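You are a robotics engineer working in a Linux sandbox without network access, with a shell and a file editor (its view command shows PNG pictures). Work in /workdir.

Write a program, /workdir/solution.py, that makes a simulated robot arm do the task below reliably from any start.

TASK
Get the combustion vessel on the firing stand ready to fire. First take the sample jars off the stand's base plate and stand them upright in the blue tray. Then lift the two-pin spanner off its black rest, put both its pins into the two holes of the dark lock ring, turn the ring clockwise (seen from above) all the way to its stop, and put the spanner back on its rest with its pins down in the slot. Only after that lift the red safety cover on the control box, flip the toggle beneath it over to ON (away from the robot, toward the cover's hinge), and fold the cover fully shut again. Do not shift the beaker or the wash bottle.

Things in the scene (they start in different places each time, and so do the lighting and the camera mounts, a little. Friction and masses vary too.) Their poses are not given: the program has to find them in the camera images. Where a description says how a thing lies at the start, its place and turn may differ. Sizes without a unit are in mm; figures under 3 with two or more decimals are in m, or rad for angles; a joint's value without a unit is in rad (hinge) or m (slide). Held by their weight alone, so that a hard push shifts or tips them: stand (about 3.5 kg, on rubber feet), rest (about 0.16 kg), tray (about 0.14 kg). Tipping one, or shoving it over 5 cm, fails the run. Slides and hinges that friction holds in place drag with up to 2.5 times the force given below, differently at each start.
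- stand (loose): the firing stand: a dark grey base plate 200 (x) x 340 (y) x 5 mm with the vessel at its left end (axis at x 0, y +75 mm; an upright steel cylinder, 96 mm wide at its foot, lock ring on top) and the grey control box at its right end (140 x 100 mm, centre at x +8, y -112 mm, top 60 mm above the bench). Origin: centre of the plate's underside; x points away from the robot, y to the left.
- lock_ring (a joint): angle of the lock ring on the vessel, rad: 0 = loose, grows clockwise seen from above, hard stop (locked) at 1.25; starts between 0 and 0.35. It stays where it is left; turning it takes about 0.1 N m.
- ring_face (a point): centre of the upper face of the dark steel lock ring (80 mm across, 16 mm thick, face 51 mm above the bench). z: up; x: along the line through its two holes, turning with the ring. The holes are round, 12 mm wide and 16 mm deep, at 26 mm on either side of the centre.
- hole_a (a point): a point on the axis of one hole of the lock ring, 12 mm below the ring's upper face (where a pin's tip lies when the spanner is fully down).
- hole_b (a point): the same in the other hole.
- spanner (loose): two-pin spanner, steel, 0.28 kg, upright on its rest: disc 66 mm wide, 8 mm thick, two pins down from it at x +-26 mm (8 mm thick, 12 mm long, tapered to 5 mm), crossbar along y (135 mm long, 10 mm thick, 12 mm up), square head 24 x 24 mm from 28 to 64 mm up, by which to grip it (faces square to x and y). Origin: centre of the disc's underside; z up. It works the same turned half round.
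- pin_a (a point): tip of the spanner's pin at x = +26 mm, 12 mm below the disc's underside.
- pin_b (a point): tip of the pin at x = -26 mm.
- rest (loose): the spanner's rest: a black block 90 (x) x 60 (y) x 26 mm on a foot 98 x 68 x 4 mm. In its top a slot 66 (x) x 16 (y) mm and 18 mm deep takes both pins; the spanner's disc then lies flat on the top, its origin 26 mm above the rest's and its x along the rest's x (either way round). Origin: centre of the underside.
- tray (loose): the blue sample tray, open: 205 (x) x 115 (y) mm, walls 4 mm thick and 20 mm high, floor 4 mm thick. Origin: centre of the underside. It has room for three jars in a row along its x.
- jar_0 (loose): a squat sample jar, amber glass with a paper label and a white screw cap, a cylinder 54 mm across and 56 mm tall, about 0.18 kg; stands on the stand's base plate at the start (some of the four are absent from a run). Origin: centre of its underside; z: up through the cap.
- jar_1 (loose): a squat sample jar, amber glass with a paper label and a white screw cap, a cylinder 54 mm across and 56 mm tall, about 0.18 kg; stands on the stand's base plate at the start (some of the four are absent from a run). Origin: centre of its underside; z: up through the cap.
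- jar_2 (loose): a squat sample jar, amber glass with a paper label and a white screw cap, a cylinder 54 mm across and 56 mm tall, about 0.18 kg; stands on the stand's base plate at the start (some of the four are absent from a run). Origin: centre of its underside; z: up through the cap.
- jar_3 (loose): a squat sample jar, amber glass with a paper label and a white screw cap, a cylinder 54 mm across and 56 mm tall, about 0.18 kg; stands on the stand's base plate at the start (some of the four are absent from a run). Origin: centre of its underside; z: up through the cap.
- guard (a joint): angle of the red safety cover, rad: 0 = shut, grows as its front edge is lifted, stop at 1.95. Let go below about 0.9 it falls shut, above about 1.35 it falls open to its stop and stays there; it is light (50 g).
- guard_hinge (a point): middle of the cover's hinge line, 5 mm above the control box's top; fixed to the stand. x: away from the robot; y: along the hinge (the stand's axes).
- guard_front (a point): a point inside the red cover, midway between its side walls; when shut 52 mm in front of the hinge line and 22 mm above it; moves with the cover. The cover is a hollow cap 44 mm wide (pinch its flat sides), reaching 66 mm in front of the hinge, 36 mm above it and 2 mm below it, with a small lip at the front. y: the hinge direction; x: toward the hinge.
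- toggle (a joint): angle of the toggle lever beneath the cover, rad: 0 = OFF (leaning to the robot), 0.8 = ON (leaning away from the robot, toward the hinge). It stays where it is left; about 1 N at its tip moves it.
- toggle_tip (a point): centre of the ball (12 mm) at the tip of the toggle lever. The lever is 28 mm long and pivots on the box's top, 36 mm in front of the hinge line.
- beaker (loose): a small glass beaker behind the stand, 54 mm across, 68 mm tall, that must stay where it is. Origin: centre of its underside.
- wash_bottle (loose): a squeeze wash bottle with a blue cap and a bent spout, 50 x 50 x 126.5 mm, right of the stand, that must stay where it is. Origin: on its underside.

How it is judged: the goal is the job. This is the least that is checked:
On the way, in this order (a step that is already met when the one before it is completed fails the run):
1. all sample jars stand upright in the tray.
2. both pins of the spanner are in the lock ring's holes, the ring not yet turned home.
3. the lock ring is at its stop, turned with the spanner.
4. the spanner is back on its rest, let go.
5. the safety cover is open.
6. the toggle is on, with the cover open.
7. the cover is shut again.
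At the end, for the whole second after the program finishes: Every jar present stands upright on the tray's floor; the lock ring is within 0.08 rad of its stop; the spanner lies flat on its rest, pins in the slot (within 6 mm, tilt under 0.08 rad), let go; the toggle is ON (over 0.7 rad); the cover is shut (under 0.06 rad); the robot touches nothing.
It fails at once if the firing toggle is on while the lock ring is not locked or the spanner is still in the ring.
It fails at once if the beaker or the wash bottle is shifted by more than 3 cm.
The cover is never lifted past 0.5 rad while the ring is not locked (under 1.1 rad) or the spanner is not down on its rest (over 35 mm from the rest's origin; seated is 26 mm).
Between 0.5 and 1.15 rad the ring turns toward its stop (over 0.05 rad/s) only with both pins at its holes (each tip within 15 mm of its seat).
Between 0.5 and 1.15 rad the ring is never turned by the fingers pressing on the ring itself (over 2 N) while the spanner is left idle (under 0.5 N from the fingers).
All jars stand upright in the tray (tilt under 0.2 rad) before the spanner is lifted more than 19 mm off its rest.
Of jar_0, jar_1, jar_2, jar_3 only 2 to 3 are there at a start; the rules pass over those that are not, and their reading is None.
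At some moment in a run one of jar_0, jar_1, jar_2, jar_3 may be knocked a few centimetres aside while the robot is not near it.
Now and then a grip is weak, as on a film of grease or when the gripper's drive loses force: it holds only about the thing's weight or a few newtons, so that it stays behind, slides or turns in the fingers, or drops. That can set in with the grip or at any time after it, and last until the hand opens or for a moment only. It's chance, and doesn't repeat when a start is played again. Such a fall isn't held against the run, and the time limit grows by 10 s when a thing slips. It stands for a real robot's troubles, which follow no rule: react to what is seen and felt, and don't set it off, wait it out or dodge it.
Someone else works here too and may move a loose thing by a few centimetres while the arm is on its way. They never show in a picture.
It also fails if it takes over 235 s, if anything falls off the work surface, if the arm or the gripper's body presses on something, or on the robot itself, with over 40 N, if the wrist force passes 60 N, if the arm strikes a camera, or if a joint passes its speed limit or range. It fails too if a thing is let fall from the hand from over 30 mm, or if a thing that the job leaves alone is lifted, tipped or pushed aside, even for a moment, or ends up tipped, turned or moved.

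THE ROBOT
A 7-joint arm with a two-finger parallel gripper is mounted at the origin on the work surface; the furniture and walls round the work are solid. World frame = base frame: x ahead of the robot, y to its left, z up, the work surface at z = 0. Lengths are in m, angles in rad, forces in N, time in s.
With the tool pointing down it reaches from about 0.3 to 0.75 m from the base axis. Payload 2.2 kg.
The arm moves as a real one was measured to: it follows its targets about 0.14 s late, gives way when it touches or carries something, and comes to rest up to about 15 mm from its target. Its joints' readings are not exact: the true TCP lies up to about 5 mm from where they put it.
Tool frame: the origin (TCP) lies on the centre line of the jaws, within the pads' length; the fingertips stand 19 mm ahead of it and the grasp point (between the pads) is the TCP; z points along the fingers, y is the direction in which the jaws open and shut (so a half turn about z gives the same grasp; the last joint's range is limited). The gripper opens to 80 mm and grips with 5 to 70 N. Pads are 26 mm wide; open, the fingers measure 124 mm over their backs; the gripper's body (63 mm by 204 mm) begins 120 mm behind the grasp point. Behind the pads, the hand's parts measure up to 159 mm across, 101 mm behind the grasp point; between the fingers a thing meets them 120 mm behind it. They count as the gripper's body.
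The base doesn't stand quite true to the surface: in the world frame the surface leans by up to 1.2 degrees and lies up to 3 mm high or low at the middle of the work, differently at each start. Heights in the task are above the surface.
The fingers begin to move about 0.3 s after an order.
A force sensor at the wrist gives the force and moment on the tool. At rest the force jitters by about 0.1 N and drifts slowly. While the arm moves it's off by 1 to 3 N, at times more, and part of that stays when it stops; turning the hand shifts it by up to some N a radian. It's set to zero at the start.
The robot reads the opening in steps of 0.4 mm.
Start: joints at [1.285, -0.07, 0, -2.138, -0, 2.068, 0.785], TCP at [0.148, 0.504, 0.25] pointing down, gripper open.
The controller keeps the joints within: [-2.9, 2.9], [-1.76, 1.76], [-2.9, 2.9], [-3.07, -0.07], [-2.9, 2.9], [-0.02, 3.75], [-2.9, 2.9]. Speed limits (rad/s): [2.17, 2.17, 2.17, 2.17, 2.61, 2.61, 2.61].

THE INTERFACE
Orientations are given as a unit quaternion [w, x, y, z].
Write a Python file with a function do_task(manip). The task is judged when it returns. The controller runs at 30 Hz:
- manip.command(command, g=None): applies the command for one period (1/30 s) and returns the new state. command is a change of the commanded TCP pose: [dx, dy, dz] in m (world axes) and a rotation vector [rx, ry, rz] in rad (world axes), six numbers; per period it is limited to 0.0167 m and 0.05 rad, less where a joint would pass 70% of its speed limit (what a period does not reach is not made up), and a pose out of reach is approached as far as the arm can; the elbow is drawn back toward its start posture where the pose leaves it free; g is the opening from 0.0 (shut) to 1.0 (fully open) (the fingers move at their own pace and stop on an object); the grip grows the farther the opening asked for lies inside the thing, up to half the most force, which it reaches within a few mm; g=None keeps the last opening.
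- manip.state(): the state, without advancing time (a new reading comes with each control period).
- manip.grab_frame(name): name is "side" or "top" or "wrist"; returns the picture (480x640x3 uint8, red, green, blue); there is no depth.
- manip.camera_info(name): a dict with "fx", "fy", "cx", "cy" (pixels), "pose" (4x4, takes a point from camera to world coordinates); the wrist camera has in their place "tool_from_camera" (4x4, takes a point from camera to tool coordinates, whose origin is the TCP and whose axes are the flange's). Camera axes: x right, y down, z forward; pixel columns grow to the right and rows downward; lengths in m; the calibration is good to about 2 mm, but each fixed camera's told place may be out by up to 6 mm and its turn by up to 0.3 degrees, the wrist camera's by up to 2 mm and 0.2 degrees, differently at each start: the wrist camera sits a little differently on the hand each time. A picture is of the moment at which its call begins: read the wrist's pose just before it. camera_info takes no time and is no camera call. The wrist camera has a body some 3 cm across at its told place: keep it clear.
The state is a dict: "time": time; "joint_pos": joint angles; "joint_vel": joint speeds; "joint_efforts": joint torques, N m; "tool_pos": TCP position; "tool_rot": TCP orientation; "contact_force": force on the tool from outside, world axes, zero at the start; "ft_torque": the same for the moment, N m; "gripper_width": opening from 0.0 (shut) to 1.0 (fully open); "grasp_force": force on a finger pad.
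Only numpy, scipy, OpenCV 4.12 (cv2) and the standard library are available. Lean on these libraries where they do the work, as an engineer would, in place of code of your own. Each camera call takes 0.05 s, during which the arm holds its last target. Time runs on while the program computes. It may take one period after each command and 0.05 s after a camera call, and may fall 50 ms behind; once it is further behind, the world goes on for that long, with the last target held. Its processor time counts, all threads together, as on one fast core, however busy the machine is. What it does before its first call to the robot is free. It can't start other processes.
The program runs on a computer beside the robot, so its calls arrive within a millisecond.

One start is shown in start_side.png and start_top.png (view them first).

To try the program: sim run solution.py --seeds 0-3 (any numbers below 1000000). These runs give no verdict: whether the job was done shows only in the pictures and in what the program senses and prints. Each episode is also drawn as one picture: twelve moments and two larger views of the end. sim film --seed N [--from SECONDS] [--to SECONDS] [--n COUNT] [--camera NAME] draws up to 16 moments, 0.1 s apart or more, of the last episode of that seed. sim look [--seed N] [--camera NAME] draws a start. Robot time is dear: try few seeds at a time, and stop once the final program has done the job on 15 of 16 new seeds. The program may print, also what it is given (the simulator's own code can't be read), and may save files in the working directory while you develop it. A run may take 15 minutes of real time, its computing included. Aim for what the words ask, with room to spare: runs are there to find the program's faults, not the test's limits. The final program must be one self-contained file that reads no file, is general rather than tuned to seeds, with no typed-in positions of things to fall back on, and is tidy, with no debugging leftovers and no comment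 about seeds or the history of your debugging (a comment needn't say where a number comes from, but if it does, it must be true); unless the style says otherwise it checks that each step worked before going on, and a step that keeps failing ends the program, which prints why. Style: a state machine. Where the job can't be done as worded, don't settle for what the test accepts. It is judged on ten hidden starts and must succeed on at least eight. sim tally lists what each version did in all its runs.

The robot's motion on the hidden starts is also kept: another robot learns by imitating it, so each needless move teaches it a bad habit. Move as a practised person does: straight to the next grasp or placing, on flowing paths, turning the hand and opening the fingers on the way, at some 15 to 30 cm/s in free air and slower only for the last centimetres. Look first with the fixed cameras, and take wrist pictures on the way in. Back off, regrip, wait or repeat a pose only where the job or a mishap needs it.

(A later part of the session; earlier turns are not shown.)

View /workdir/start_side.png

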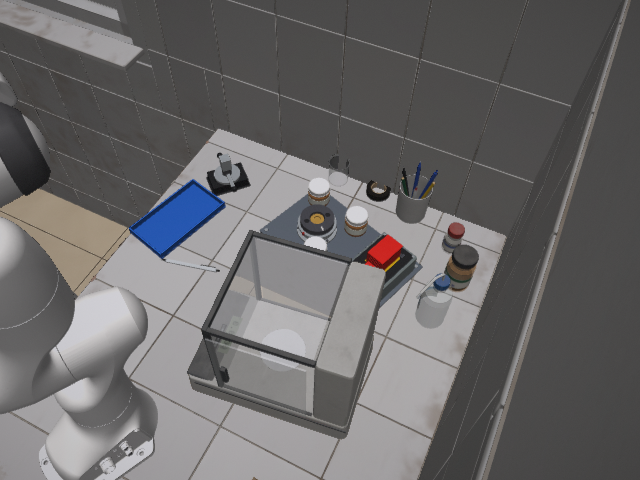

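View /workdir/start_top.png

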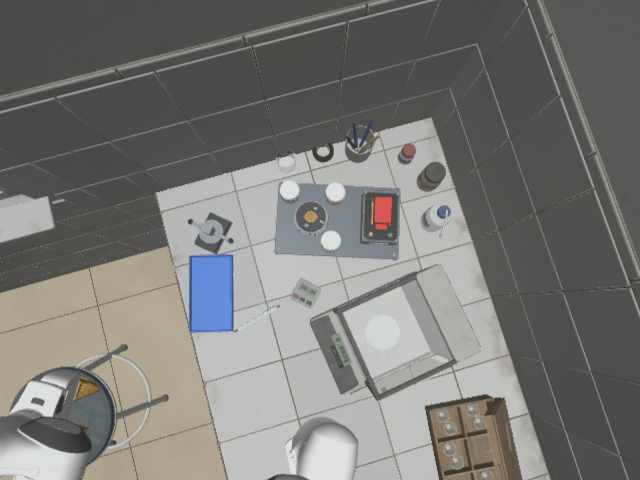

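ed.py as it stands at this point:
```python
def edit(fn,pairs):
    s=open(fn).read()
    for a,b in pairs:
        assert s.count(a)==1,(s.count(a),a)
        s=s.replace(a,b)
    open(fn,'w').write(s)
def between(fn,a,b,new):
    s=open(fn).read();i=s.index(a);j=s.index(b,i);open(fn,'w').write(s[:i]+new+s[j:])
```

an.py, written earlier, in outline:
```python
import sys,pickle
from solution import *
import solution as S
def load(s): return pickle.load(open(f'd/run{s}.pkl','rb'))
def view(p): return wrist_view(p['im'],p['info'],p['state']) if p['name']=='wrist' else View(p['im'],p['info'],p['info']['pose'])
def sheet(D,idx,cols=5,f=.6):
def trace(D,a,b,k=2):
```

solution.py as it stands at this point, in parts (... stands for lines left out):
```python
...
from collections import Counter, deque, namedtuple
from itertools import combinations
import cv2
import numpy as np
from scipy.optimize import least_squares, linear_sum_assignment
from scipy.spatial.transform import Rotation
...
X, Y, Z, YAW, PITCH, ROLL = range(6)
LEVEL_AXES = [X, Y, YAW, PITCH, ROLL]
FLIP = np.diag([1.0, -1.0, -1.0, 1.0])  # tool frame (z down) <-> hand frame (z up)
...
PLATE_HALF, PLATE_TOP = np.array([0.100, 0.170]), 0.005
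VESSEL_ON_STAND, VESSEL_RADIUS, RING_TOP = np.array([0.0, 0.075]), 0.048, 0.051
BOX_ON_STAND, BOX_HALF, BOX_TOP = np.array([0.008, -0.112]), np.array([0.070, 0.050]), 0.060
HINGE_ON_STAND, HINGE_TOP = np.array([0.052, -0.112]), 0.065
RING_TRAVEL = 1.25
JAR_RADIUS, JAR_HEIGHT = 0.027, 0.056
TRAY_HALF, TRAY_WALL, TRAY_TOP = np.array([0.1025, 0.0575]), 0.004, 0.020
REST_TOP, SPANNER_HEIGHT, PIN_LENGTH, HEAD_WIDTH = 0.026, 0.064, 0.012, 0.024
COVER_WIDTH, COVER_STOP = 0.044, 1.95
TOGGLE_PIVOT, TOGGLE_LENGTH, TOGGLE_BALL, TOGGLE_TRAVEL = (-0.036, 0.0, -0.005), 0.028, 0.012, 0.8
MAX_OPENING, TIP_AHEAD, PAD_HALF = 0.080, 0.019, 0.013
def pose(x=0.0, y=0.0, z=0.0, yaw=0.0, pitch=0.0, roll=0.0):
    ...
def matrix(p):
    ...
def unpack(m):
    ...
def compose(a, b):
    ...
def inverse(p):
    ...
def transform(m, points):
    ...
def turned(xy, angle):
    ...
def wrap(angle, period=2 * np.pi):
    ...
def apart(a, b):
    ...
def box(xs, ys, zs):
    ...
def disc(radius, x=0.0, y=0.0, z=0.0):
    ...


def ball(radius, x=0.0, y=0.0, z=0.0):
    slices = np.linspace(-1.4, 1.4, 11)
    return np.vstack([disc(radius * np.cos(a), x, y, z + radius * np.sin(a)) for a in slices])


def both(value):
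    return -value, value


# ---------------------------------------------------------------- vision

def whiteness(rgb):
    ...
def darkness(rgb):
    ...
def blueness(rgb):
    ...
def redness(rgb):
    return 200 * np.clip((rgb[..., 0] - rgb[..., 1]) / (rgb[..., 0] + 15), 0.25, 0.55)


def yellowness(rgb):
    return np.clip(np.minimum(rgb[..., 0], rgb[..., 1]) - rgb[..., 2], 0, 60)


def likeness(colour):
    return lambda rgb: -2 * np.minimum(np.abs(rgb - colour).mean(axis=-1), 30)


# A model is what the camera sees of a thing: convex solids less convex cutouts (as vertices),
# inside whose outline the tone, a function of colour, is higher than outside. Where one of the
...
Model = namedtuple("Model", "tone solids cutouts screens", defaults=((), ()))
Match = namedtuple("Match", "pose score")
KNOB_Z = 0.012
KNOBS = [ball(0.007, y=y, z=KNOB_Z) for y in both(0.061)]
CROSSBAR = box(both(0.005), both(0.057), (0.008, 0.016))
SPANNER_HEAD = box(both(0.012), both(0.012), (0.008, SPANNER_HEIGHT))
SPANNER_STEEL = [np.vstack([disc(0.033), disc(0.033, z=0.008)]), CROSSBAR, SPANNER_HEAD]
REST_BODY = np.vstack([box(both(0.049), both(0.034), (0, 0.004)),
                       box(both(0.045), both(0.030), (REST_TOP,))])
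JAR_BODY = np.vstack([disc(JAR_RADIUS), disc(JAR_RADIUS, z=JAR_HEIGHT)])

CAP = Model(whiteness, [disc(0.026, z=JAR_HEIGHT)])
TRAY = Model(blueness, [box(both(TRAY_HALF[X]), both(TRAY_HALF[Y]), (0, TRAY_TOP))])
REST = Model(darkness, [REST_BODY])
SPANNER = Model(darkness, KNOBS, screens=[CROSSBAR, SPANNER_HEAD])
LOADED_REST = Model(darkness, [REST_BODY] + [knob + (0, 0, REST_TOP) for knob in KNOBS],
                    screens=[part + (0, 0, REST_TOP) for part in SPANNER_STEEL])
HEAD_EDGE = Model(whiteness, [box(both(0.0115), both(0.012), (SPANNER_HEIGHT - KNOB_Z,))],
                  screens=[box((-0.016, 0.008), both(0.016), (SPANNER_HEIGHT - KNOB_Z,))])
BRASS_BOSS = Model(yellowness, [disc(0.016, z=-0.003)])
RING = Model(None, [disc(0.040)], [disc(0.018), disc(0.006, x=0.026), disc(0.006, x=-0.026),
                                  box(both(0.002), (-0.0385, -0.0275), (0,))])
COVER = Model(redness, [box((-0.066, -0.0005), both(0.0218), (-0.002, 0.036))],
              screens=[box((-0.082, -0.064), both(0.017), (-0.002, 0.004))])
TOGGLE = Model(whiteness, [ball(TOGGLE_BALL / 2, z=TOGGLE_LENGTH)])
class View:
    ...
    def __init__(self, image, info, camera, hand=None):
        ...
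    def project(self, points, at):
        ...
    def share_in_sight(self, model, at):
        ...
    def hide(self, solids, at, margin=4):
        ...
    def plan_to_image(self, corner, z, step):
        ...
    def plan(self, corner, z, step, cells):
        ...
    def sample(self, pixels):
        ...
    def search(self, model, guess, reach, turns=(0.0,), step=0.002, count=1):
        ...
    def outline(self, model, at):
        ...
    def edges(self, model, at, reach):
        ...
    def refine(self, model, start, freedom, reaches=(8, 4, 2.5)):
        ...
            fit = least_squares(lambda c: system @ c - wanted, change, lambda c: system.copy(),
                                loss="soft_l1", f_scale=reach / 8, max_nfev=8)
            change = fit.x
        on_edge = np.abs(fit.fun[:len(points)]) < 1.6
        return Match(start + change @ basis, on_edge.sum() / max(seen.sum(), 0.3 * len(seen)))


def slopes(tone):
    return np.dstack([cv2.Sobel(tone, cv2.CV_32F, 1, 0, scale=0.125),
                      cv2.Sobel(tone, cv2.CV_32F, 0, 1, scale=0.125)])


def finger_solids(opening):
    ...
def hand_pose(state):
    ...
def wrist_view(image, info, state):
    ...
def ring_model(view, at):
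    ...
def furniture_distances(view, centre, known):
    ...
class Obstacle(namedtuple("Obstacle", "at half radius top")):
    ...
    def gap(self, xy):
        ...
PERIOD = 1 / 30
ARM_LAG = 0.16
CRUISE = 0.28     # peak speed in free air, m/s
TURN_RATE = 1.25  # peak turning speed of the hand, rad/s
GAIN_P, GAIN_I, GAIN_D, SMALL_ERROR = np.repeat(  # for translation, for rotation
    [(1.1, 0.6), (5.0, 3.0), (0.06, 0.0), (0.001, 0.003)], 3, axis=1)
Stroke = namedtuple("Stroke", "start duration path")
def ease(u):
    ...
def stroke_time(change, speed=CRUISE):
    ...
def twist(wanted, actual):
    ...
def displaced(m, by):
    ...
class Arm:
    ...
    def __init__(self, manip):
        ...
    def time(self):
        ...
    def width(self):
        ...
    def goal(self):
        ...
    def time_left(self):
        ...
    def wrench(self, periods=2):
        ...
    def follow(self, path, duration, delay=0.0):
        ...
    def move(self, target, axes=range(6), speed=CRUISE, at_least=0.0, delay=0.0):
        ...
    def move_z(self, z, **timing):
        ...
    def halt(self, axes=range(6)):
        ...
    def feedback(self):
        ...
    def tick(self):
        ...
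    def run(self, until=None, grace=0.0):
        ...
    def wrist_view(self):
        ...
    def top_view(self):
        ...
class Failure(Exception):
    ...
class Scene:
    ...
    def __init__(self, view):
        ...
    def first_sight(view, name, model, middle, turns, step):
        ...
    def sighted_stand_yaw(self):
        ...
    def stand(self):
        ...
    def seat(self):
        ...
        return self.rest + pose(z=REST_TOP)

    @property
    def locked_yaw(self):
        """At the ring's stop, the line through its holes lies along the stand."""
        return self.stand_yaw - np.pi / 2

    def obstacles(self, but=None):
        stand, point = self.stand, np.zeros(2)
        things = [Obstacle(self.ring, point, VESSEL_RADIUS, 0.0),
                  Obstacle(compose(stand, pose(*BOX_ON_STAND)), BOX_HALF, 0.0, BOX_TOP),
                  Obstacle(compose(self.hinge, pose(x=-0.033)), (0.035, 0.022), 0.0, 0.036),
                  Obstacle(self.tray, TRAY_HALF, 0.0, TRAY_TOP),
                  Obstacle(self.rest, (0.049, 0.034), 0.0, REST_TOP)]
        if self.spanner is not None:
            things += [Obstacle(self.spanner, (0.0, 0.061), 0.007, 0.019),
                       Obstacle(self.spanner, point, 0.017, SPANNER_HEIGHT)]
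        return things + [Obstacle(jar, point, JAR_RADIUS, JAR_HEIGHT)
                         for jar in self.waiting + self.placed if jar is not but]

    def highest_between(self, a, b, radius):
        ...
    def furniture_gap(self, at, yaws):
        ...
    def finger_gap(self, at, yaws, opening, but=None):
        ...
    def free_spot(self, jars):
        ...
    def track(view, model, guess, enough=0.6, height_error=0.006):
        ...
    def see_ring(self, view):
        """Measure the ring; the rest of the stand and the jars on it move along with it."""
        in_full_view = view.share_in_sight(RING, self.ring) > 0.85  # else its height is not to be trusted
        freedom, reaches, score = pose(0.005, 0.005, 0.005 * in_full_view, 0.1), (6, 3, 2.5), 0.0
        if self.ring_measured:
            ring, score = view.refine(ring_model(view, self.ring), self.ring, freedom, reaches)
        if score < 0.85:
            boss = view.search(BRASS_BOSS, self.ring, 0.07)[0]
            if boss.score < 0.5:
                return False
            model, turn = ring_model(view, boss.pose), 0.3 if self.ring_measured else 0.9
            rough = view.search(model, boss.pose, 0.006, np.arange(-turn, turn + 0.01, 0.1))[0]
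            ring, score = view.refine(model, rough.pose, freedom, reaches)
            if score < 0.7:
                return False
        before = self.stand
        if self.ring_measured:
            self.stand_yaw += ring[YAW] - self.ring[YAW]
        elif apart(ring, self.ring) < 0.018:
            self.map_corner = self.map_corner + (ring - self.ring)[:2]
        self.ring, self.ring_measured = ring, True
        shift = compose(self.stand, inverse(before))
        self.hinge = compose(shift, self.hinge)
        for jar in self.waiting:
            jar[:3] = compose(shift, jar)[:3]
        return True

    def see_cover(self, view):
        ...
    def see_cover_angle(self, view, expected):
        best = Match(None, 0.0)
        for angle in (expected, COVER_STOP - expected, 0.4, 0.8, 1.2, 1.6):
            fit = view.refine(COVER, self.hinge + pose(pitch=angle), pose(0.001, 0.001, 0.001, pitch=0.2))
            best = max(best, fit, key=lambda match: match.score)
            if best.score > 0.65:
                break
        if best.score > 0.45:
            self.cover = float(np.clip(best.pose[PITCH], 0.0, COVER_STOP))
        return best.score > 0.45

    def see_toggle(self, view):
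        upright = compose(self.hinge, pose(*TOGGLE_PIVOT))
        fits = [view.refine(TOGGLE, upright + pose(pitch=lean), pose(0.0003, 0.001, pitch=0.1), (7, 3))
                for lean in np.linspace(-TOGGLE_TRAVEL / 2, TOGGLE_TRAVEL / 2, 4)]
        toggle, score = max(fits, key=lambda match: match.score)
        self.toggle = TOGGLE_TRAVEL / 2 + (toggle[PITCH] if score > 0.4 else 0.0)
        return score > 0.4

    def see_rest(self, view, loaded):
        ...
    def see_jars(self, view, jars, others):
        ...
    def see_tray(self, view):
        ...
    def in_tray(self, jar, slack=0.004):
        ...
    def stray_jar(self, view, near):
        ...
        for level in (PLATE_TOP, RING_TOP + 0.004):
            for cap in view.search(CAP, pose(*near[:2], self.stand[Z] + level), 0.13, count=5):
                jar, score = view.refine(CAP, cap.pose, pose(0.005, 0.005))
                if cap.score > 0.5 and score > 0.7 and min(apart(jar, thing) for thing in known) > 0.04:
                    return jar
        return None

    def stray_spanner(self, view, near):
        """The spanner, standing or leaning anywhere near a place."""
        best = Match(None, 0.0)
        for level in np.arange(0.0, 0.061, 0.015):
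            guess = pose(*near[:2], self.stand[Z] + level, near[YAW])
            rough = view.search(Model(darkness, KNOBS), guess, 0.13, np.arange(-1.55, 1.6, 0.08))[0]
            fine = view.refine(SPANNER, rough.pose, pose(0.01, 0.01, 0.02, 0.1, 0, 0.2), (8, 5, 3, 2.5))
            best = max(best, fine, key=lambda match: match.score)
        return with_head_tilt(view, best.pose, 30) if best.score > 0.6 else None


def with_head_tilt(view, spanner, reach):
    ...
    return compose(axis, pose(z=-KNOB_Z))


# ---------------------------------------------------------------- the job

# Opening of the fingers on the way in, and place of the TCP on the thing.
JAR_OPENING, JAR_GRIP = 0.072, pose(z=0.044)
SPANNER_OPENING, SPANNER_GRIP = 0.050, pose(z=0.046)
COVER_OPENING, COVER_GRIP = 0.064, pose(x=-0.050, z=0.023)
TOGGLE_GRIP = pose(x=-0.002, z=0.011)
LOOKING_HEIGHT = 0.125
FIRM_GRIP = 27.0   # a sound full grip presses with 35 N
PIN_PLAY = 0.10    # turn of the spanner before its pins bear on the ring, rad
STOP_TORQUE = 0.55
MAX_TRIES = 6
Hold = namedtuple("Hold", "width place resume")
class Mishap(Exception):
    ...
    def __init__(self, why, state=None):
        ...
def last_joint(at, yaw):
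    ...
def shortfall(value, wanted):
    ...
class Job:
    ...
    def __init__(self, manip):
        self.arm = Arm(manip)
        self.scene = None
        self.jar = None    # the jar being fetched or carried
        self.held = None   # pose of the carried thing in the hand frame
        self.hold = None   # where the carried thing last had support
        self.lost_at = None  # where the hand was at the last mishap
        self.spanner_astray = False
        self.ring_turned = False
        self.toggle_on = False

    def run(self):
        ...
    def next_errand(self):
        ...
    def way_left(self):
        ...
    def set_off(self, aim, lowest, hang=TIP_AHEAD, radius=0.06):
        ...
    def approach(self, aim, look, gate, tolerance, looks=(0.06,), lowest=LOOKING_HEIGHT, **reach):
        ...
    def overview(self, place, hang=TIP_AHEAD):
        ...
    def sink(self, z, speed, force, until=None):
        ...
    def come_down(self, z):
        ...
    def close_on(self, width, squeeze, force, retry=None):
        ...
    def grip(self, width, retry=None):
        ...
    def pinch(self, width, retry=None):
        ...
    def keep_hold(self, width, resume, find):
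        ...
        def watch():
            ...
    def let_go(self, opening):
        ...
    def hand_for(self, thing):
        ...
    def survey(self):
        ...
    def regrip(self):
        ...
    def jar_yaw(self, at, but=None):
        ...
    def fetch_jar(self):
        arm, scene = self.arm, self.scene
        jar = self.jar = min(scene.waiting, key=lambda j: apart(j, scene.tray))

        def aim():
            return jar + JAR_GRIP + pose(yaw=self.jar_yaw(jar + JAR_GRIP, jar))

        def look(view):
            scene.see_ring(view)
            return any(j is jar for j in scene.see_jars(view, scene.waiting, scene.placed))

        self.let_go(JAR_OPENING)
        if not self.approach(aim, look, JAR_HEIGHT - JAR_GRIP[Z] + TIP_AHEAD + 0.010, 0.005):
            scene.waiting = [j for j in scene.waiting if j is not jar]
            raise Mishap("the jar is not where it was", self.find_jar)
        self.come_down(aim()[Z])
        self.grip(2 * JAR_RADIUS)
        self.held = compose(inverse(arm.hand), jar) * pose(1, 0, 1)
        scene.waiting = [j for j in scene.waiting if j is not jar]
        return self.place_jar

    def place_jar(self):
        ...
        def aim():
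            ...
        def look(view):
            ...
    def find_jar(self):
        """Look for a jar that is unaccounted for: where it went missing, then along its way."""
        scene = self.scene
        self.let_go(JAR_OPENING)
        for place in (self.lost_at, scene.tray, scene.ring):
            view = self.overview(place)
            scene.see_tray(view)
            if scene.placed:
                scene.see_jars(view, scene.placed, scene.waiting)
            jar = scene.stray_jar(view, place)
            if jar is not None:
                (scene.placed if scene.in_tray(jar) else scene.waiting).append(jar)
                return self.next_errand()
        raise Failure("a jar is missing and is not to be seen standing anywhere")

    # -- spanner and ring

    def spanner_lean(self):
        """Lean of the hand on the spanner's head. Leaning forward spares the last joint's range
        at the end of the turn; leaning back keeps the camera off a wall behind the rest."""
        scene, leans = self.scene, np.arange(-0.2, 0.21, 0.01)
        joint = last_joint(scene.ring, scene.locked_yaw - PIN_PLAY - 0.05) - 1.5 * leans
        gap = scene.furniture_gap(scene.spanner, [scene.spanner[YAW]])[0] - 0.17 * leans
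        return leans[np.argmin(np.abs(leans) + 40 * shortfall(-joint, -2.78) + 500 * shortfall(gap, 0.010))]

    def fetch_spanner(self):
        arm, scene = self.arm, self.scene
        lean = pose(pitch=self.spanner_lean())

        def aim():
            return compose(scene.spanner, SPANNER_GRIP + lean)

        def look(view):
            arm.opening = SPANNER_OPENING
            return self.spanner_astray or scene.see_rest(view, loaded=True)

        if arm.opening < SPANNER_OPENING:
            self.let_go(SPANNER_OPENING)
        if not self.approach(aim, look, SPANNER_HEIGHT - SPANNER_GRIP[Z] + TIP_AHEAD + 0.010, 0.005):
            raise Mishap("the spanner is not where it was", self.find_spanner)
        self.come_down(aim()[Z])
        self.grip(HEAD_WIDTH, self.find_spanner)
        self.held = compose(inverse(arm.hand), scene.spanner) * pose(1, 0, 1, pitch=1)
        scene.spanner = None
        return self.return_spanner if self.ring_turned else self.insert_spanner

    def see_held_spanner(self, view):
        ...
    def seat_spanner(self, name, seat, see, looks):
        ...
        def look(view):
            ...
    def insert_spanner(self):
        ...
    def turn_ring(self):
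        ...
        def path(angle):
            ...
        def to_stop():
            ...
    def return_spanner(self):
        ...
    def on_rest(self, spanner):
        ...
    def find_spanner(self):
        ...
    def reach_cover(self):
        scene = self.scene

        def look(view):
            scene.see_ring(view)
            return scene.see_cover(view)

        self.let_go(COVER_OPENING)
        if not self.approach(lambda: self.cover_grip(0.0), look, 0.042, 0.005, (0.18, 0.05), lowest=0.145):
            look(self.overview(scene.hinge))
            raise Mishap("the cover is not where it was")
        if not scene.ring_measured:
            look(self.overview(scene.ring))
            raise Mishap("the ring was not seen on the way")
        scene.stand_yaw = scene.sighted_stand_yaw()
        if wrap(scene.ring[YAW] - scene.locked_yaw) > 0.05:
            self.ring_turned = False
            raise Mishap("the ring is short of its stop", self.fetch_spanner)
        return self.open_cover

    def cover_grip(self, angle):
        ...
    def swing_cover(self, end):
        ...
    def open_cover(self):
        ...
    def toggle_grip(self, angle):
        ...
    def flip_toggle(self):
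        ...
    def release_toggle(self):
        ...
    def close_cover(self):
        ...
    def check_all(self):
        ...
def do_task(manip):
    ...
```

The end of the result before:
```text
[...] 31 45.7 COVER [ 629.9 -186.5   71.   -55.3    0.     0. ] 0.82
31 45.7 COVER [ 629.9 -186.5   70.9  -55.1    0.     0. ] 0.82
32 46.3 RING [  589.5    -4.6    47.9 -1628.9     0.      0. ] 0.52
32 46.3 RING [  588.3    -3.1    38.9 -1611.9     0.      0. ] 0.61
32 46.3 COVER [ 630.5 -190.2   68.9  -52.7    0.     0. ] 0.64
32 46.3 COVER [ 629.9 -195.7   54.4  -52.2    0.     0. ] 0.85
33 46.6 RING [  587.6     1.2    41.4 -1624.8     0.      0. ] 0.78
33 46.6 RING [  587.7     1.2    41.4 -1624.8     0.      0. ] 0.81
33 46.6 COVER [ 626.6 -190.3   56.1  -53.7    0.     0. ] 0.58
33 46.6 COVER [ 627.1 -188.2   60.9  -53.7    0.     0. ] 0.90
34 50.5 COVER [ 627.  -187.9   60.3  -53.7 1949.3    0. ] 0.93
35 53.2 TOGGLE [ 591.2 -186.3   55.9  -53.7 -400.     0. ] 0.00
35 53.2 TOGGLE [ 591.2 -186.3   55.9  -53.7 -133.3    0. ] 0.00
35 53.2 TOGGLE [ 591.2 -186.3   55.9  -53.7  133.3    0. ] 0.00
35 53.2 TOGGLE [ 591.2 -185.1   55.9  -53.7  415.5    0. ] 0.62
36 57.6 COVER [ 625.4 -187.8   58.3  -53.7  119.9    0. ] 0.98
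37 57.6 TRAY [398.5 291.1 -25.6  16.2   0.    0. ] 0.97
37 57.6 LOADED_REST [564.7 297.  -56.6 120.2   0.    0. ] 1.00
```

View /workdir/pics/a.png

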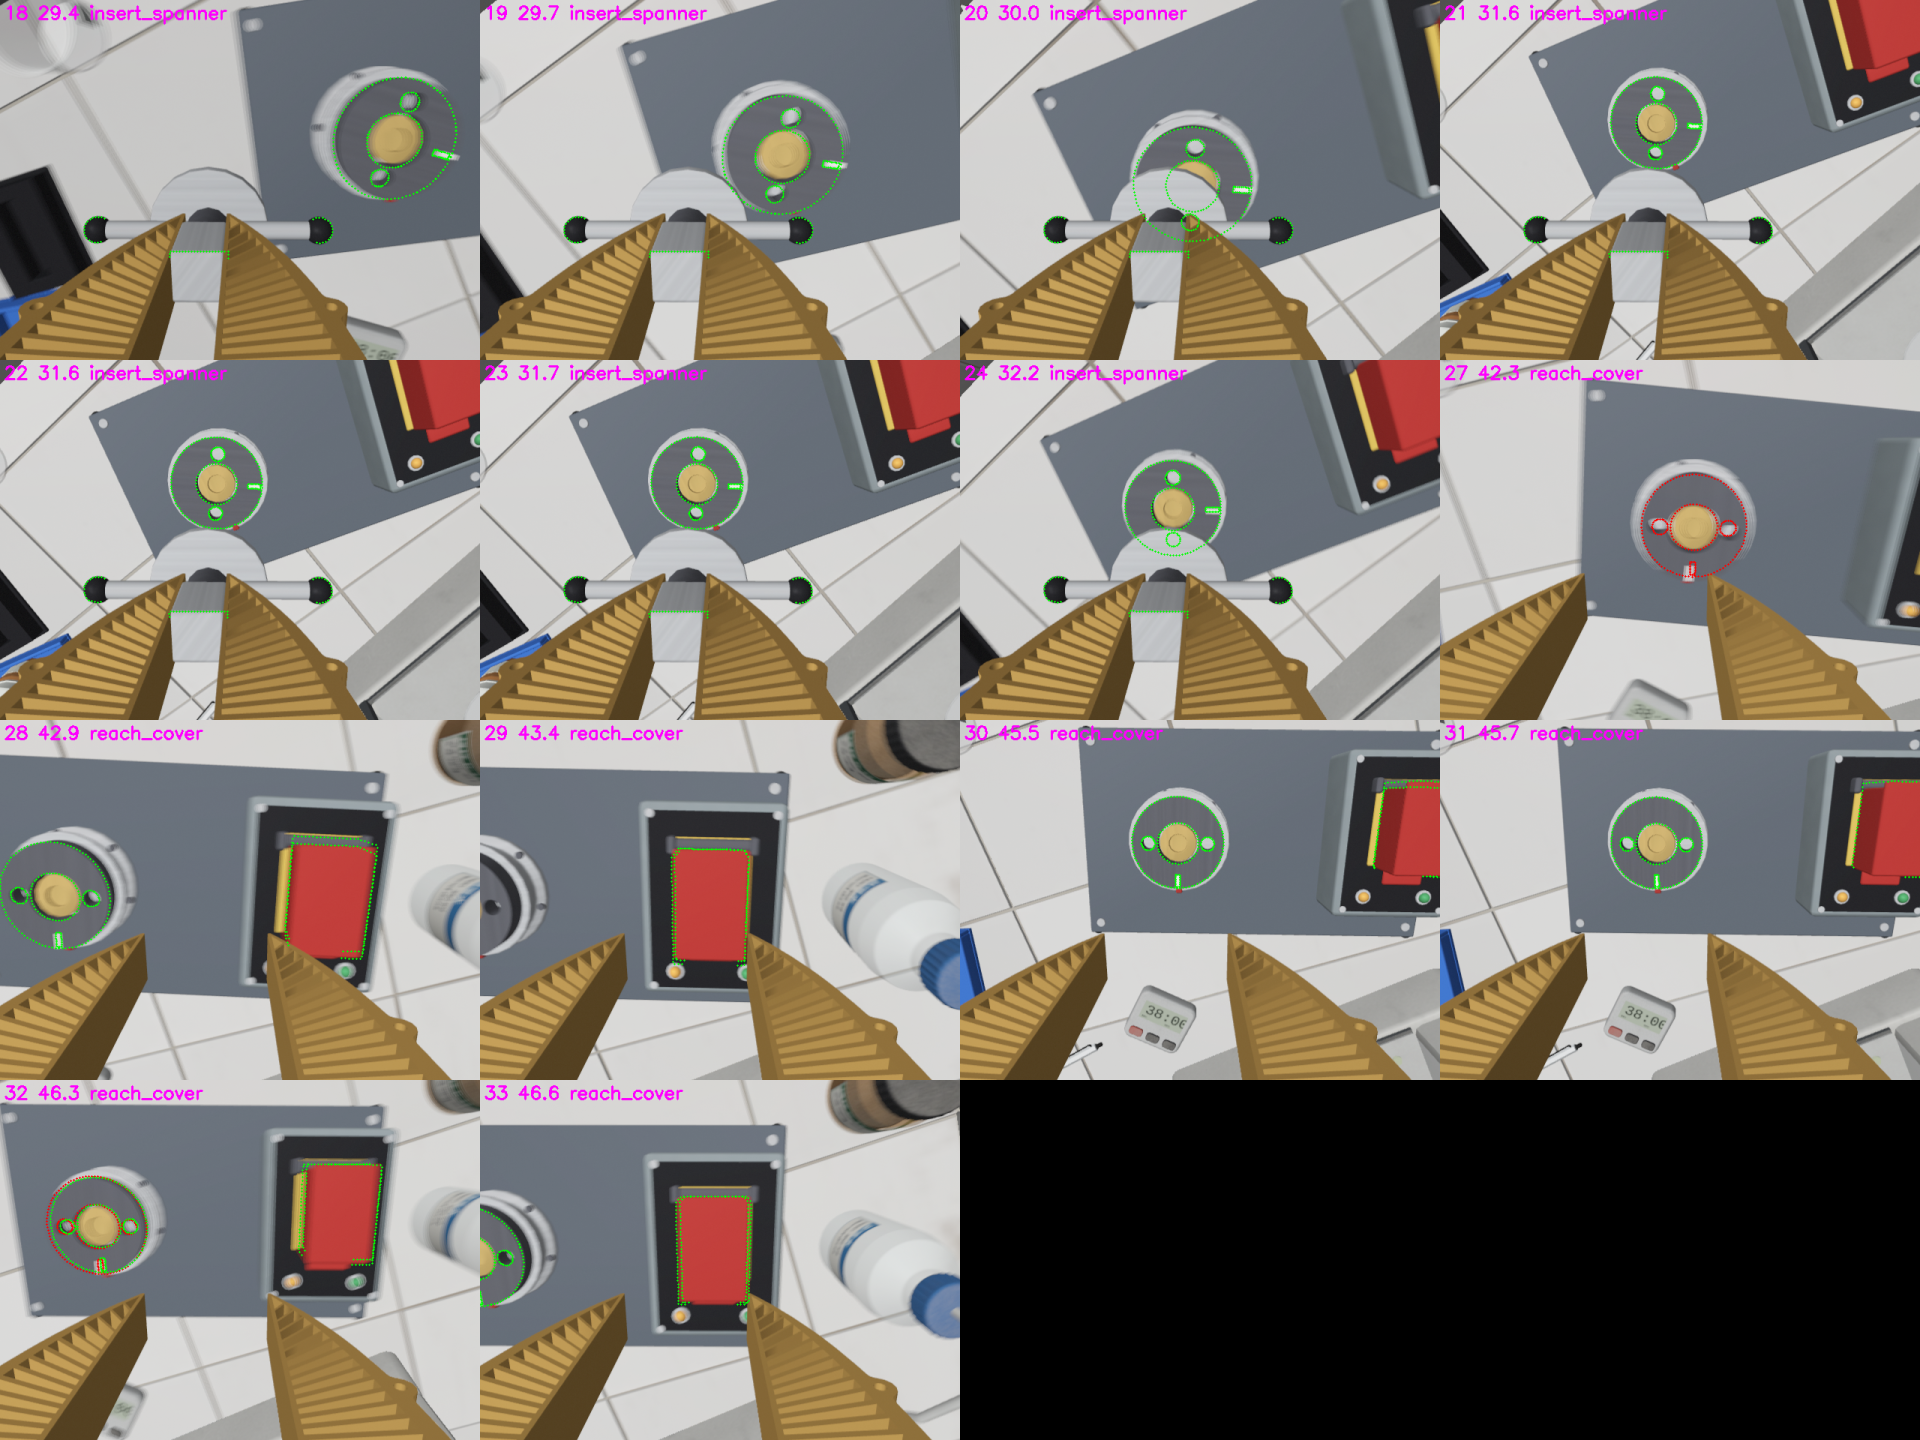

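```bash
cd /workdir && cat > e2.py <<'EOF'
from ed import *
between('p3.py','        freedom, reaches, score = pose(0.005','        before = self.stand','''        freedom, reaches = pose(0.005, 0.005, 0.005 * in_full_view, 0.1), (6, 3, 2.5)
        match = Match(None, 0.0)
        if self.ring_measured:
            match = view.refine(ring_model(view, self.ring), self.ring, freedom, reaches)
        boss = view.search(BRASS_BOSS, self.ring, 0.07)[0] if match.score < 0.85 else None
        if boss and boss.score > 0.5:
            model, turn = ring_model(view, boss.pose), 0.3 if self.ring_measured else 0.9
            rough = view.search(model, boss.pose, 0.006, np.arange(-turn, turn + 0.01, 0.1))[0]
            match = best_of([match, view.refine(model, rough.pose, freedom, reaches)])
        if match.score < 0.58:
            return False
        ring = match.pose
''')
edit('p3.py',[('best = max(best, fit, key=lambda match: match.score)','best = best_of([best, fit])'),
('max(fits, key=lambda match: match.score)','best_of(fits)'),
('max(best, fine, key=lambda match: match.score)','best_of([best, fine])')])
edit('p1.py',[('''def slopes(tone):''','''def best_of(matches):
    return max(matches, key=lambda match: match.score)


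def slopes(tone):''')])
between('p4.py','        if not scene.ring_measured:\n            look(self.overview(scene.ring))','        return self.open_cover','''        if not scene.ring_is_locked():
            if not scene.see_ring(self.overview(scene.ring)) or scene.ring_is_locked():
                raise Mishap("the ring was not clearly seen on the way")
            self.ring_turned = False
            raise Mishap("the ring is short of its stop", self.fetch_spanner)
''')
edit('p3.py',[('''    def obstacles(self, but=None):''','''    def ring_is_locked(self):
        self.stand_yaw = self.sighted_stand_yaw()
        return self.ring_measured and wrap(self.ring[YAW] - self.locked_yaw) < 0.05

    def obstacles(self, but=None):''')])
EOF
python3 e2.py; cat p1.py p2.py p3.py p4.py > solution.py
cat > t_ly.py <<'EOF'
from an import *
import time
def amberness(rgb):
    r,g,b=rgb[...,0],rgb[...,1],rgb[...,2]
    return 300*np.clip(np.minimum((r-g)/(r+15),(g-b)/(g+15)),.1,.3)
def band(x0,x1):
    a=np.linspace(-1.2,1.2,13)
    return np.array([(x,JAR_RADIUS*np.sin(t),JAR_RADIUS*np.cos(t)) for x in (x0,x1) for t in a])
S.LY=LY=Model(amberness,[band(-.028,-.021),band(.002,.012)])
D=load(10)
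print(D['pics'][5]['info'])
idx=[5,7,9,19,20,21,26,27,35,36,38,2]
for i in idx:
    p=D['pics'][i];v=view(p);t=time.time()
    c=v.hand*pose(1,1)+pose(z=.027-.005)+pose(*turned(np.array([.04,0]),v.hand[YAW]))
    m=v.search(LY,c,.13,np.arange(-np.pi,np.pi,.2),.003)[0]
    f=[v.refine(LY,compose(m.pose,d),pose(.005,.005,0,.1),(6,3)) for d in (pose(),pose(x=-.0175,yaw=np.pi))]
    print(i,m.pose,round(m.score,2),[round(x.score,2) for x in f],time.time()-t)
    p['fits']=[('LY',f[0].pose,1)]
sheet(D,idx,4,.75)
EOF
python3 t_ly.py
```

View /workdir/pics/a.png

```text
{'fx': 504.97068842653647, 'fy': 504.97068842653647, 'cx': 316.6332126303558, 'cy': 242.88101468873487, 'tool_from_camera': array([[ 0.001 , -0.9632, -0.2687,  0.0794],
       [ 1.    ,  0.001 ,  0.0002,  0.0179],
       [ 0.0001, -0.2687,  0.9632, -0.1659],
       [ 0.    ,  0.    ,  0.    ,  1.    ]])}
5 [0.4641 0.3234 0.022  0.8584 0.     0.    ] 0.71 [np.float64(0.58), np.float64(0.36)] 0.14884543418884277
7 [0.4648 0.3208 0.022  1.0584 0.     0.    ] 0.73 [np.float64(0.58), np.float64(0.35)] 0.12361502647399902
9 [0.4651 0.3214 0.022  0.8584 0.     0.    ] 0.8 [np.float64(0.63), np.float64(0.33)] 0.12281394004821777
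19 [0.4368 0.2932 0.022  2.0584 0.     0.    ] 0.8 [np.float64(0.76), np.float64(0.31)] 0.10700726509094238
20 [ 0.4366  0.2741  0.022  -1.1416  0.      0.    ] 0.85 [np.float64(0.38), np.float64(0.83)] 0.12967753410339355
21 [0.3962 0.2741 0.022  2.0584 0.     0.    ] 0.76 [np.float64(0.85), np.float64(0.42)] 0.09448456764221191
26 [ 0.4057  0.2599  0.022  -1.1416  0.      0.    ] 0.85 [np.float64(0.48), np.float64(0.64)] 0.11001753807067871
27 [0.3979 0.2758 0.022  2.0584 0.     0.    ] 0.82 [np.float64(0.75), np.float64(0.59)] 0.11562323570251465
35 [ 0.401   0.2611  0.022  -1.1416  0.      0.    ] 0.79 [np.float64(0.5), np.float64(0.56)] 0.12508368492126465
36 [ 0.4068  0.1463  0.022  -1.5416  0.      0.    ] 0.84 [np.float64(0.22), np.float64(0.48)] 0.11991620063781738
38 [0.402  0.3065 0.022  1.0584 0.     0.    ] 0.83 [np.float64(0.3), np.float64(0.56)] 0.11281919479370117
2 [0.6    0.0545 0.022  2.2584 0.     0.    ] 0.2 [np.float64(0.09), np.float64(0.12)] 0.11143064498901367
```

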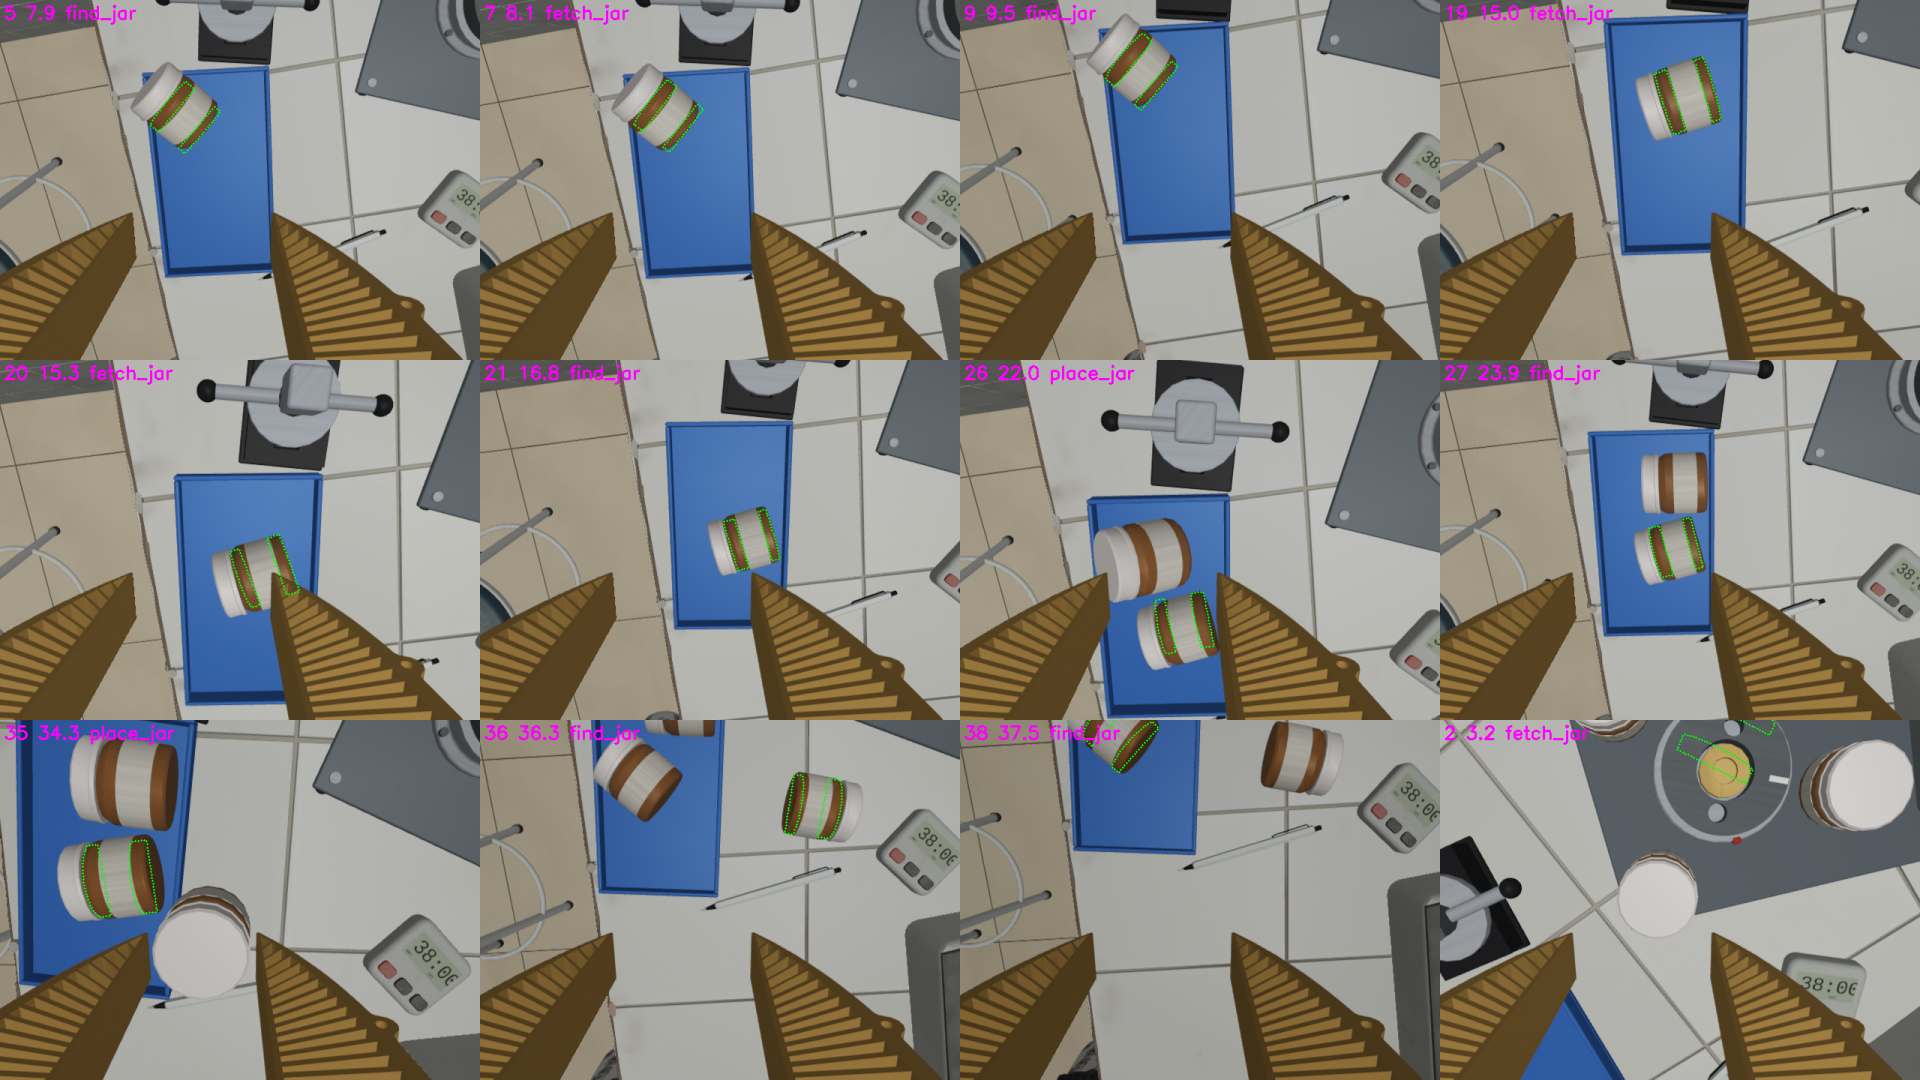

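```bash
cd /workdir && cat > e3.py <<'EOF'
from ed import *
edit('p1.py',[('''def both(value):''','''def jar_band(*ends):
    """The upper side of a band round a lying jar: origin at the jar's centre, x toward its cap."""
    return np.array([(x, JAR_RADIUS * np.sin(a), JAR_RADIUS * np.cos(a))
                     for x in ends for a in np.linspace(-1.2, 1.2, 13)])


def both(value):'''),
('''def likeness(colour):''','''def amberness(rgb):
    steps = (rgb[..., :2] - rgb[..., 1:]) / (rgb[..., :2] + 15)
    return 300 * np.clip(steps.min(axis=-1), 0.1, 0.3)


def likeness(colour):'''),
('''TRAY = Model(''','''FALLEN_JAR = Model(amberness, [jar_band(-0.028, -0.021), jar_band(0.002, 0.012)])
TRAY = Model(''')])
edit('p3.py',[('''    def stray_spanner(self''','''    def fallen_jar(self, view, near, reach):
        """A jar on its side. Its two amber bands give its axis, the whiter end is its cap."""
        guess = pose(*near[:2], self.stand[Z] + JAR_RADIUS + 0.003)
        bands = view.search(FALLEN_JAR, guess, reach, np.arange(-np.pi, np.pi, 0.2), 0.003)[0]
        if bands.score < 0.62:
            return None

        def cap_whiteness(jar):
            return np.median(whiteness(view.sample(view.project(jar_band(0.018, 0.024), jar)[None])[0]))

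        jar = max(bands.pose, compose(bands.pose, pose(x=-0.0175, yaw=np.pi)), key=cap_whiteness)
        return view.refine(FALLEN_JAR, jar, pose(0.005, 0.005, 0, 0.1), (6, 3)).pose

    def stray_spanner(self''')])
edit('p4.py',[('''            jar = scene.stray_jar(view, place)
            if jar is not None:
                (scene.placed if scene.in_tray(jar) else scene.waiting).append(jar)
                return self.next_errand()
        raise Failure("a jar is missing and is not to be seen standing anywhere")
''','''            jar = scene.stray_jar(view, place)
            if jar is not None:
                (scene.placed if scene.in_tray(jar) else scene.waiting).append(jar)
                return self.next_errand()
            self.fallen = scene.fallen_jar(view, place, 0.13)
            if self.fallen is not None:
                return self.right_jar
        raise Failure("a jar is missing and is not to be seen anywhere")

    def right_jar(self):
        """Lift a fallen jar by a light pinch at its cap, so that it swings upright, and set it down."""
        arm, scene = self.arm, self.scene

        def aim():
            grip = compose(self.fallen, FALLEN_GRIP)
            yaws = grip[YAW] + np.pi * np.arange(-1, 2)
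            yaws = yaws[np.abs(last_joint(grip, yaws)) < 2.7]
            cost = np.abs(yaws - arm.goal[YAW]) + 400 * shortfall(scene.furniture_gap(grip, yaws), 0.01)
            return pose(*grip[:3], yaws[cost.argmin()])

        def look(view):
            jar = scene.fallen_jar(view, self.fallen, 0.04)
            if jar is not None:
                self.fallen = jar
            return jar is not None

        if not self.approach(aim, look, JAR_RADIUS + TIP_AHEAD, 0.004):
            raise Mishap("the fallen jar is not where it was", self.find_jar)
        self.come_down(aim()[Z])
        self.pinch(2 * JAR_RADIUS, self.find_jar)
        standing = pose(*self.fallen[:2], aim()[Z] + FALLEN_GRIP[X])
        arm.move(standing + pose(z=0.022), [X, Y, Z], speed=0.07)
        arm.run(grace=0.3)
        self.sink(standing[Z] - 0.012, 0.04, 2.5)
        self.let_go(JAR_OPENING)
        raise Mishap("a jar had fallen over", self.find_jar)
'''),
('''SPANNER_OPENING, SPANNER_GRIP''','''FALLEN_GRIP = pose(x=0.024, z=0.010)
SPANNER_OPENING, SPANNER_GRIP'''),
('''        self.jar = None    # the jar being fetched or carried
''','''        self.fallen = None  # pose of a jar that lies on its side
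'''),
('jar = self.jar = min(','jar = min(')])
EOF
python3 e3.py; cat p1.py p2.py p3.py p4.py > solution.py
cat > t_ly.py <<'EOF'
from an import *
D=load(10);sc=Scene(view(D['pics'][0]))
for i in [5,7,9,19,20,21,26,27,35,36,38,2]:
    p=D['pics'][i];v=view(p)
    c=v.hand*pose(1,1)+pose(*turned(np.array([.04,0]),v.hand[YAW]))
    print(i,sc.fallen_jar(v,c,.13), sc.stray_jar(v,c))
D=load(14);print([(round(l['grasp_force'],1)) for l in D['log'] if l['phase']=='open_cover'][::4])
EOF
python3 t_ly.py
cat hook.py > hj.py; cat >> hj.py <<'EOF'
DROPS={'place_jar':(0,.5)}
_h0=HOOK
def HOOK(r,g):
    if r.name=='fetch_spanner': raise Failure('jar test over')
    if len(r.job.scene.placed)!=1: return g
    return _h0(r,g)
EOF
```

```text
5 [0.4653 0.3209 0.03   0.9511 0.     0.    ] None
7 [0.4635 0.3223 0.03   0.9369 0.     0.    ] None
9 [0.4647 0.3224 0.03   0.9251 0.     0.    ] None
19 [0.4389 0.2931 0.03   2.001  0.     0.    ] None
20 [0.4287 0.2883 0.03   2.0068 0.     0.    ] None
21 [0.3998 0.275  0.03   2.01   0.     0.    ] None
26 [0.4007 0.2771 0.03   1.9436 0.     0.    ] None
27 [0.3962 0.2744 0.03   1.9947 0.     0.    ] None
35 [0.4554 0.279  0.03   1.8412 0.     0.    ] None
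36 [0.4087 0.1657 0.03   1.6327 0.     0.    ] None
38 [0.4078 0.1629 0.03   1.5955 0.     0.    ] None
2 None None
[0.0, 0.0, 0.0, 0.0, 0.0, 0.0, 0.0, 0.0, 1.0, 4.0, 4.7, 4.8, 4.8, 5.1, 5.0, 4.6, 4.6, 4.6, 4.7, 4.9, 4.9, 5.0, 5.0, 5.0, 5.0]
```

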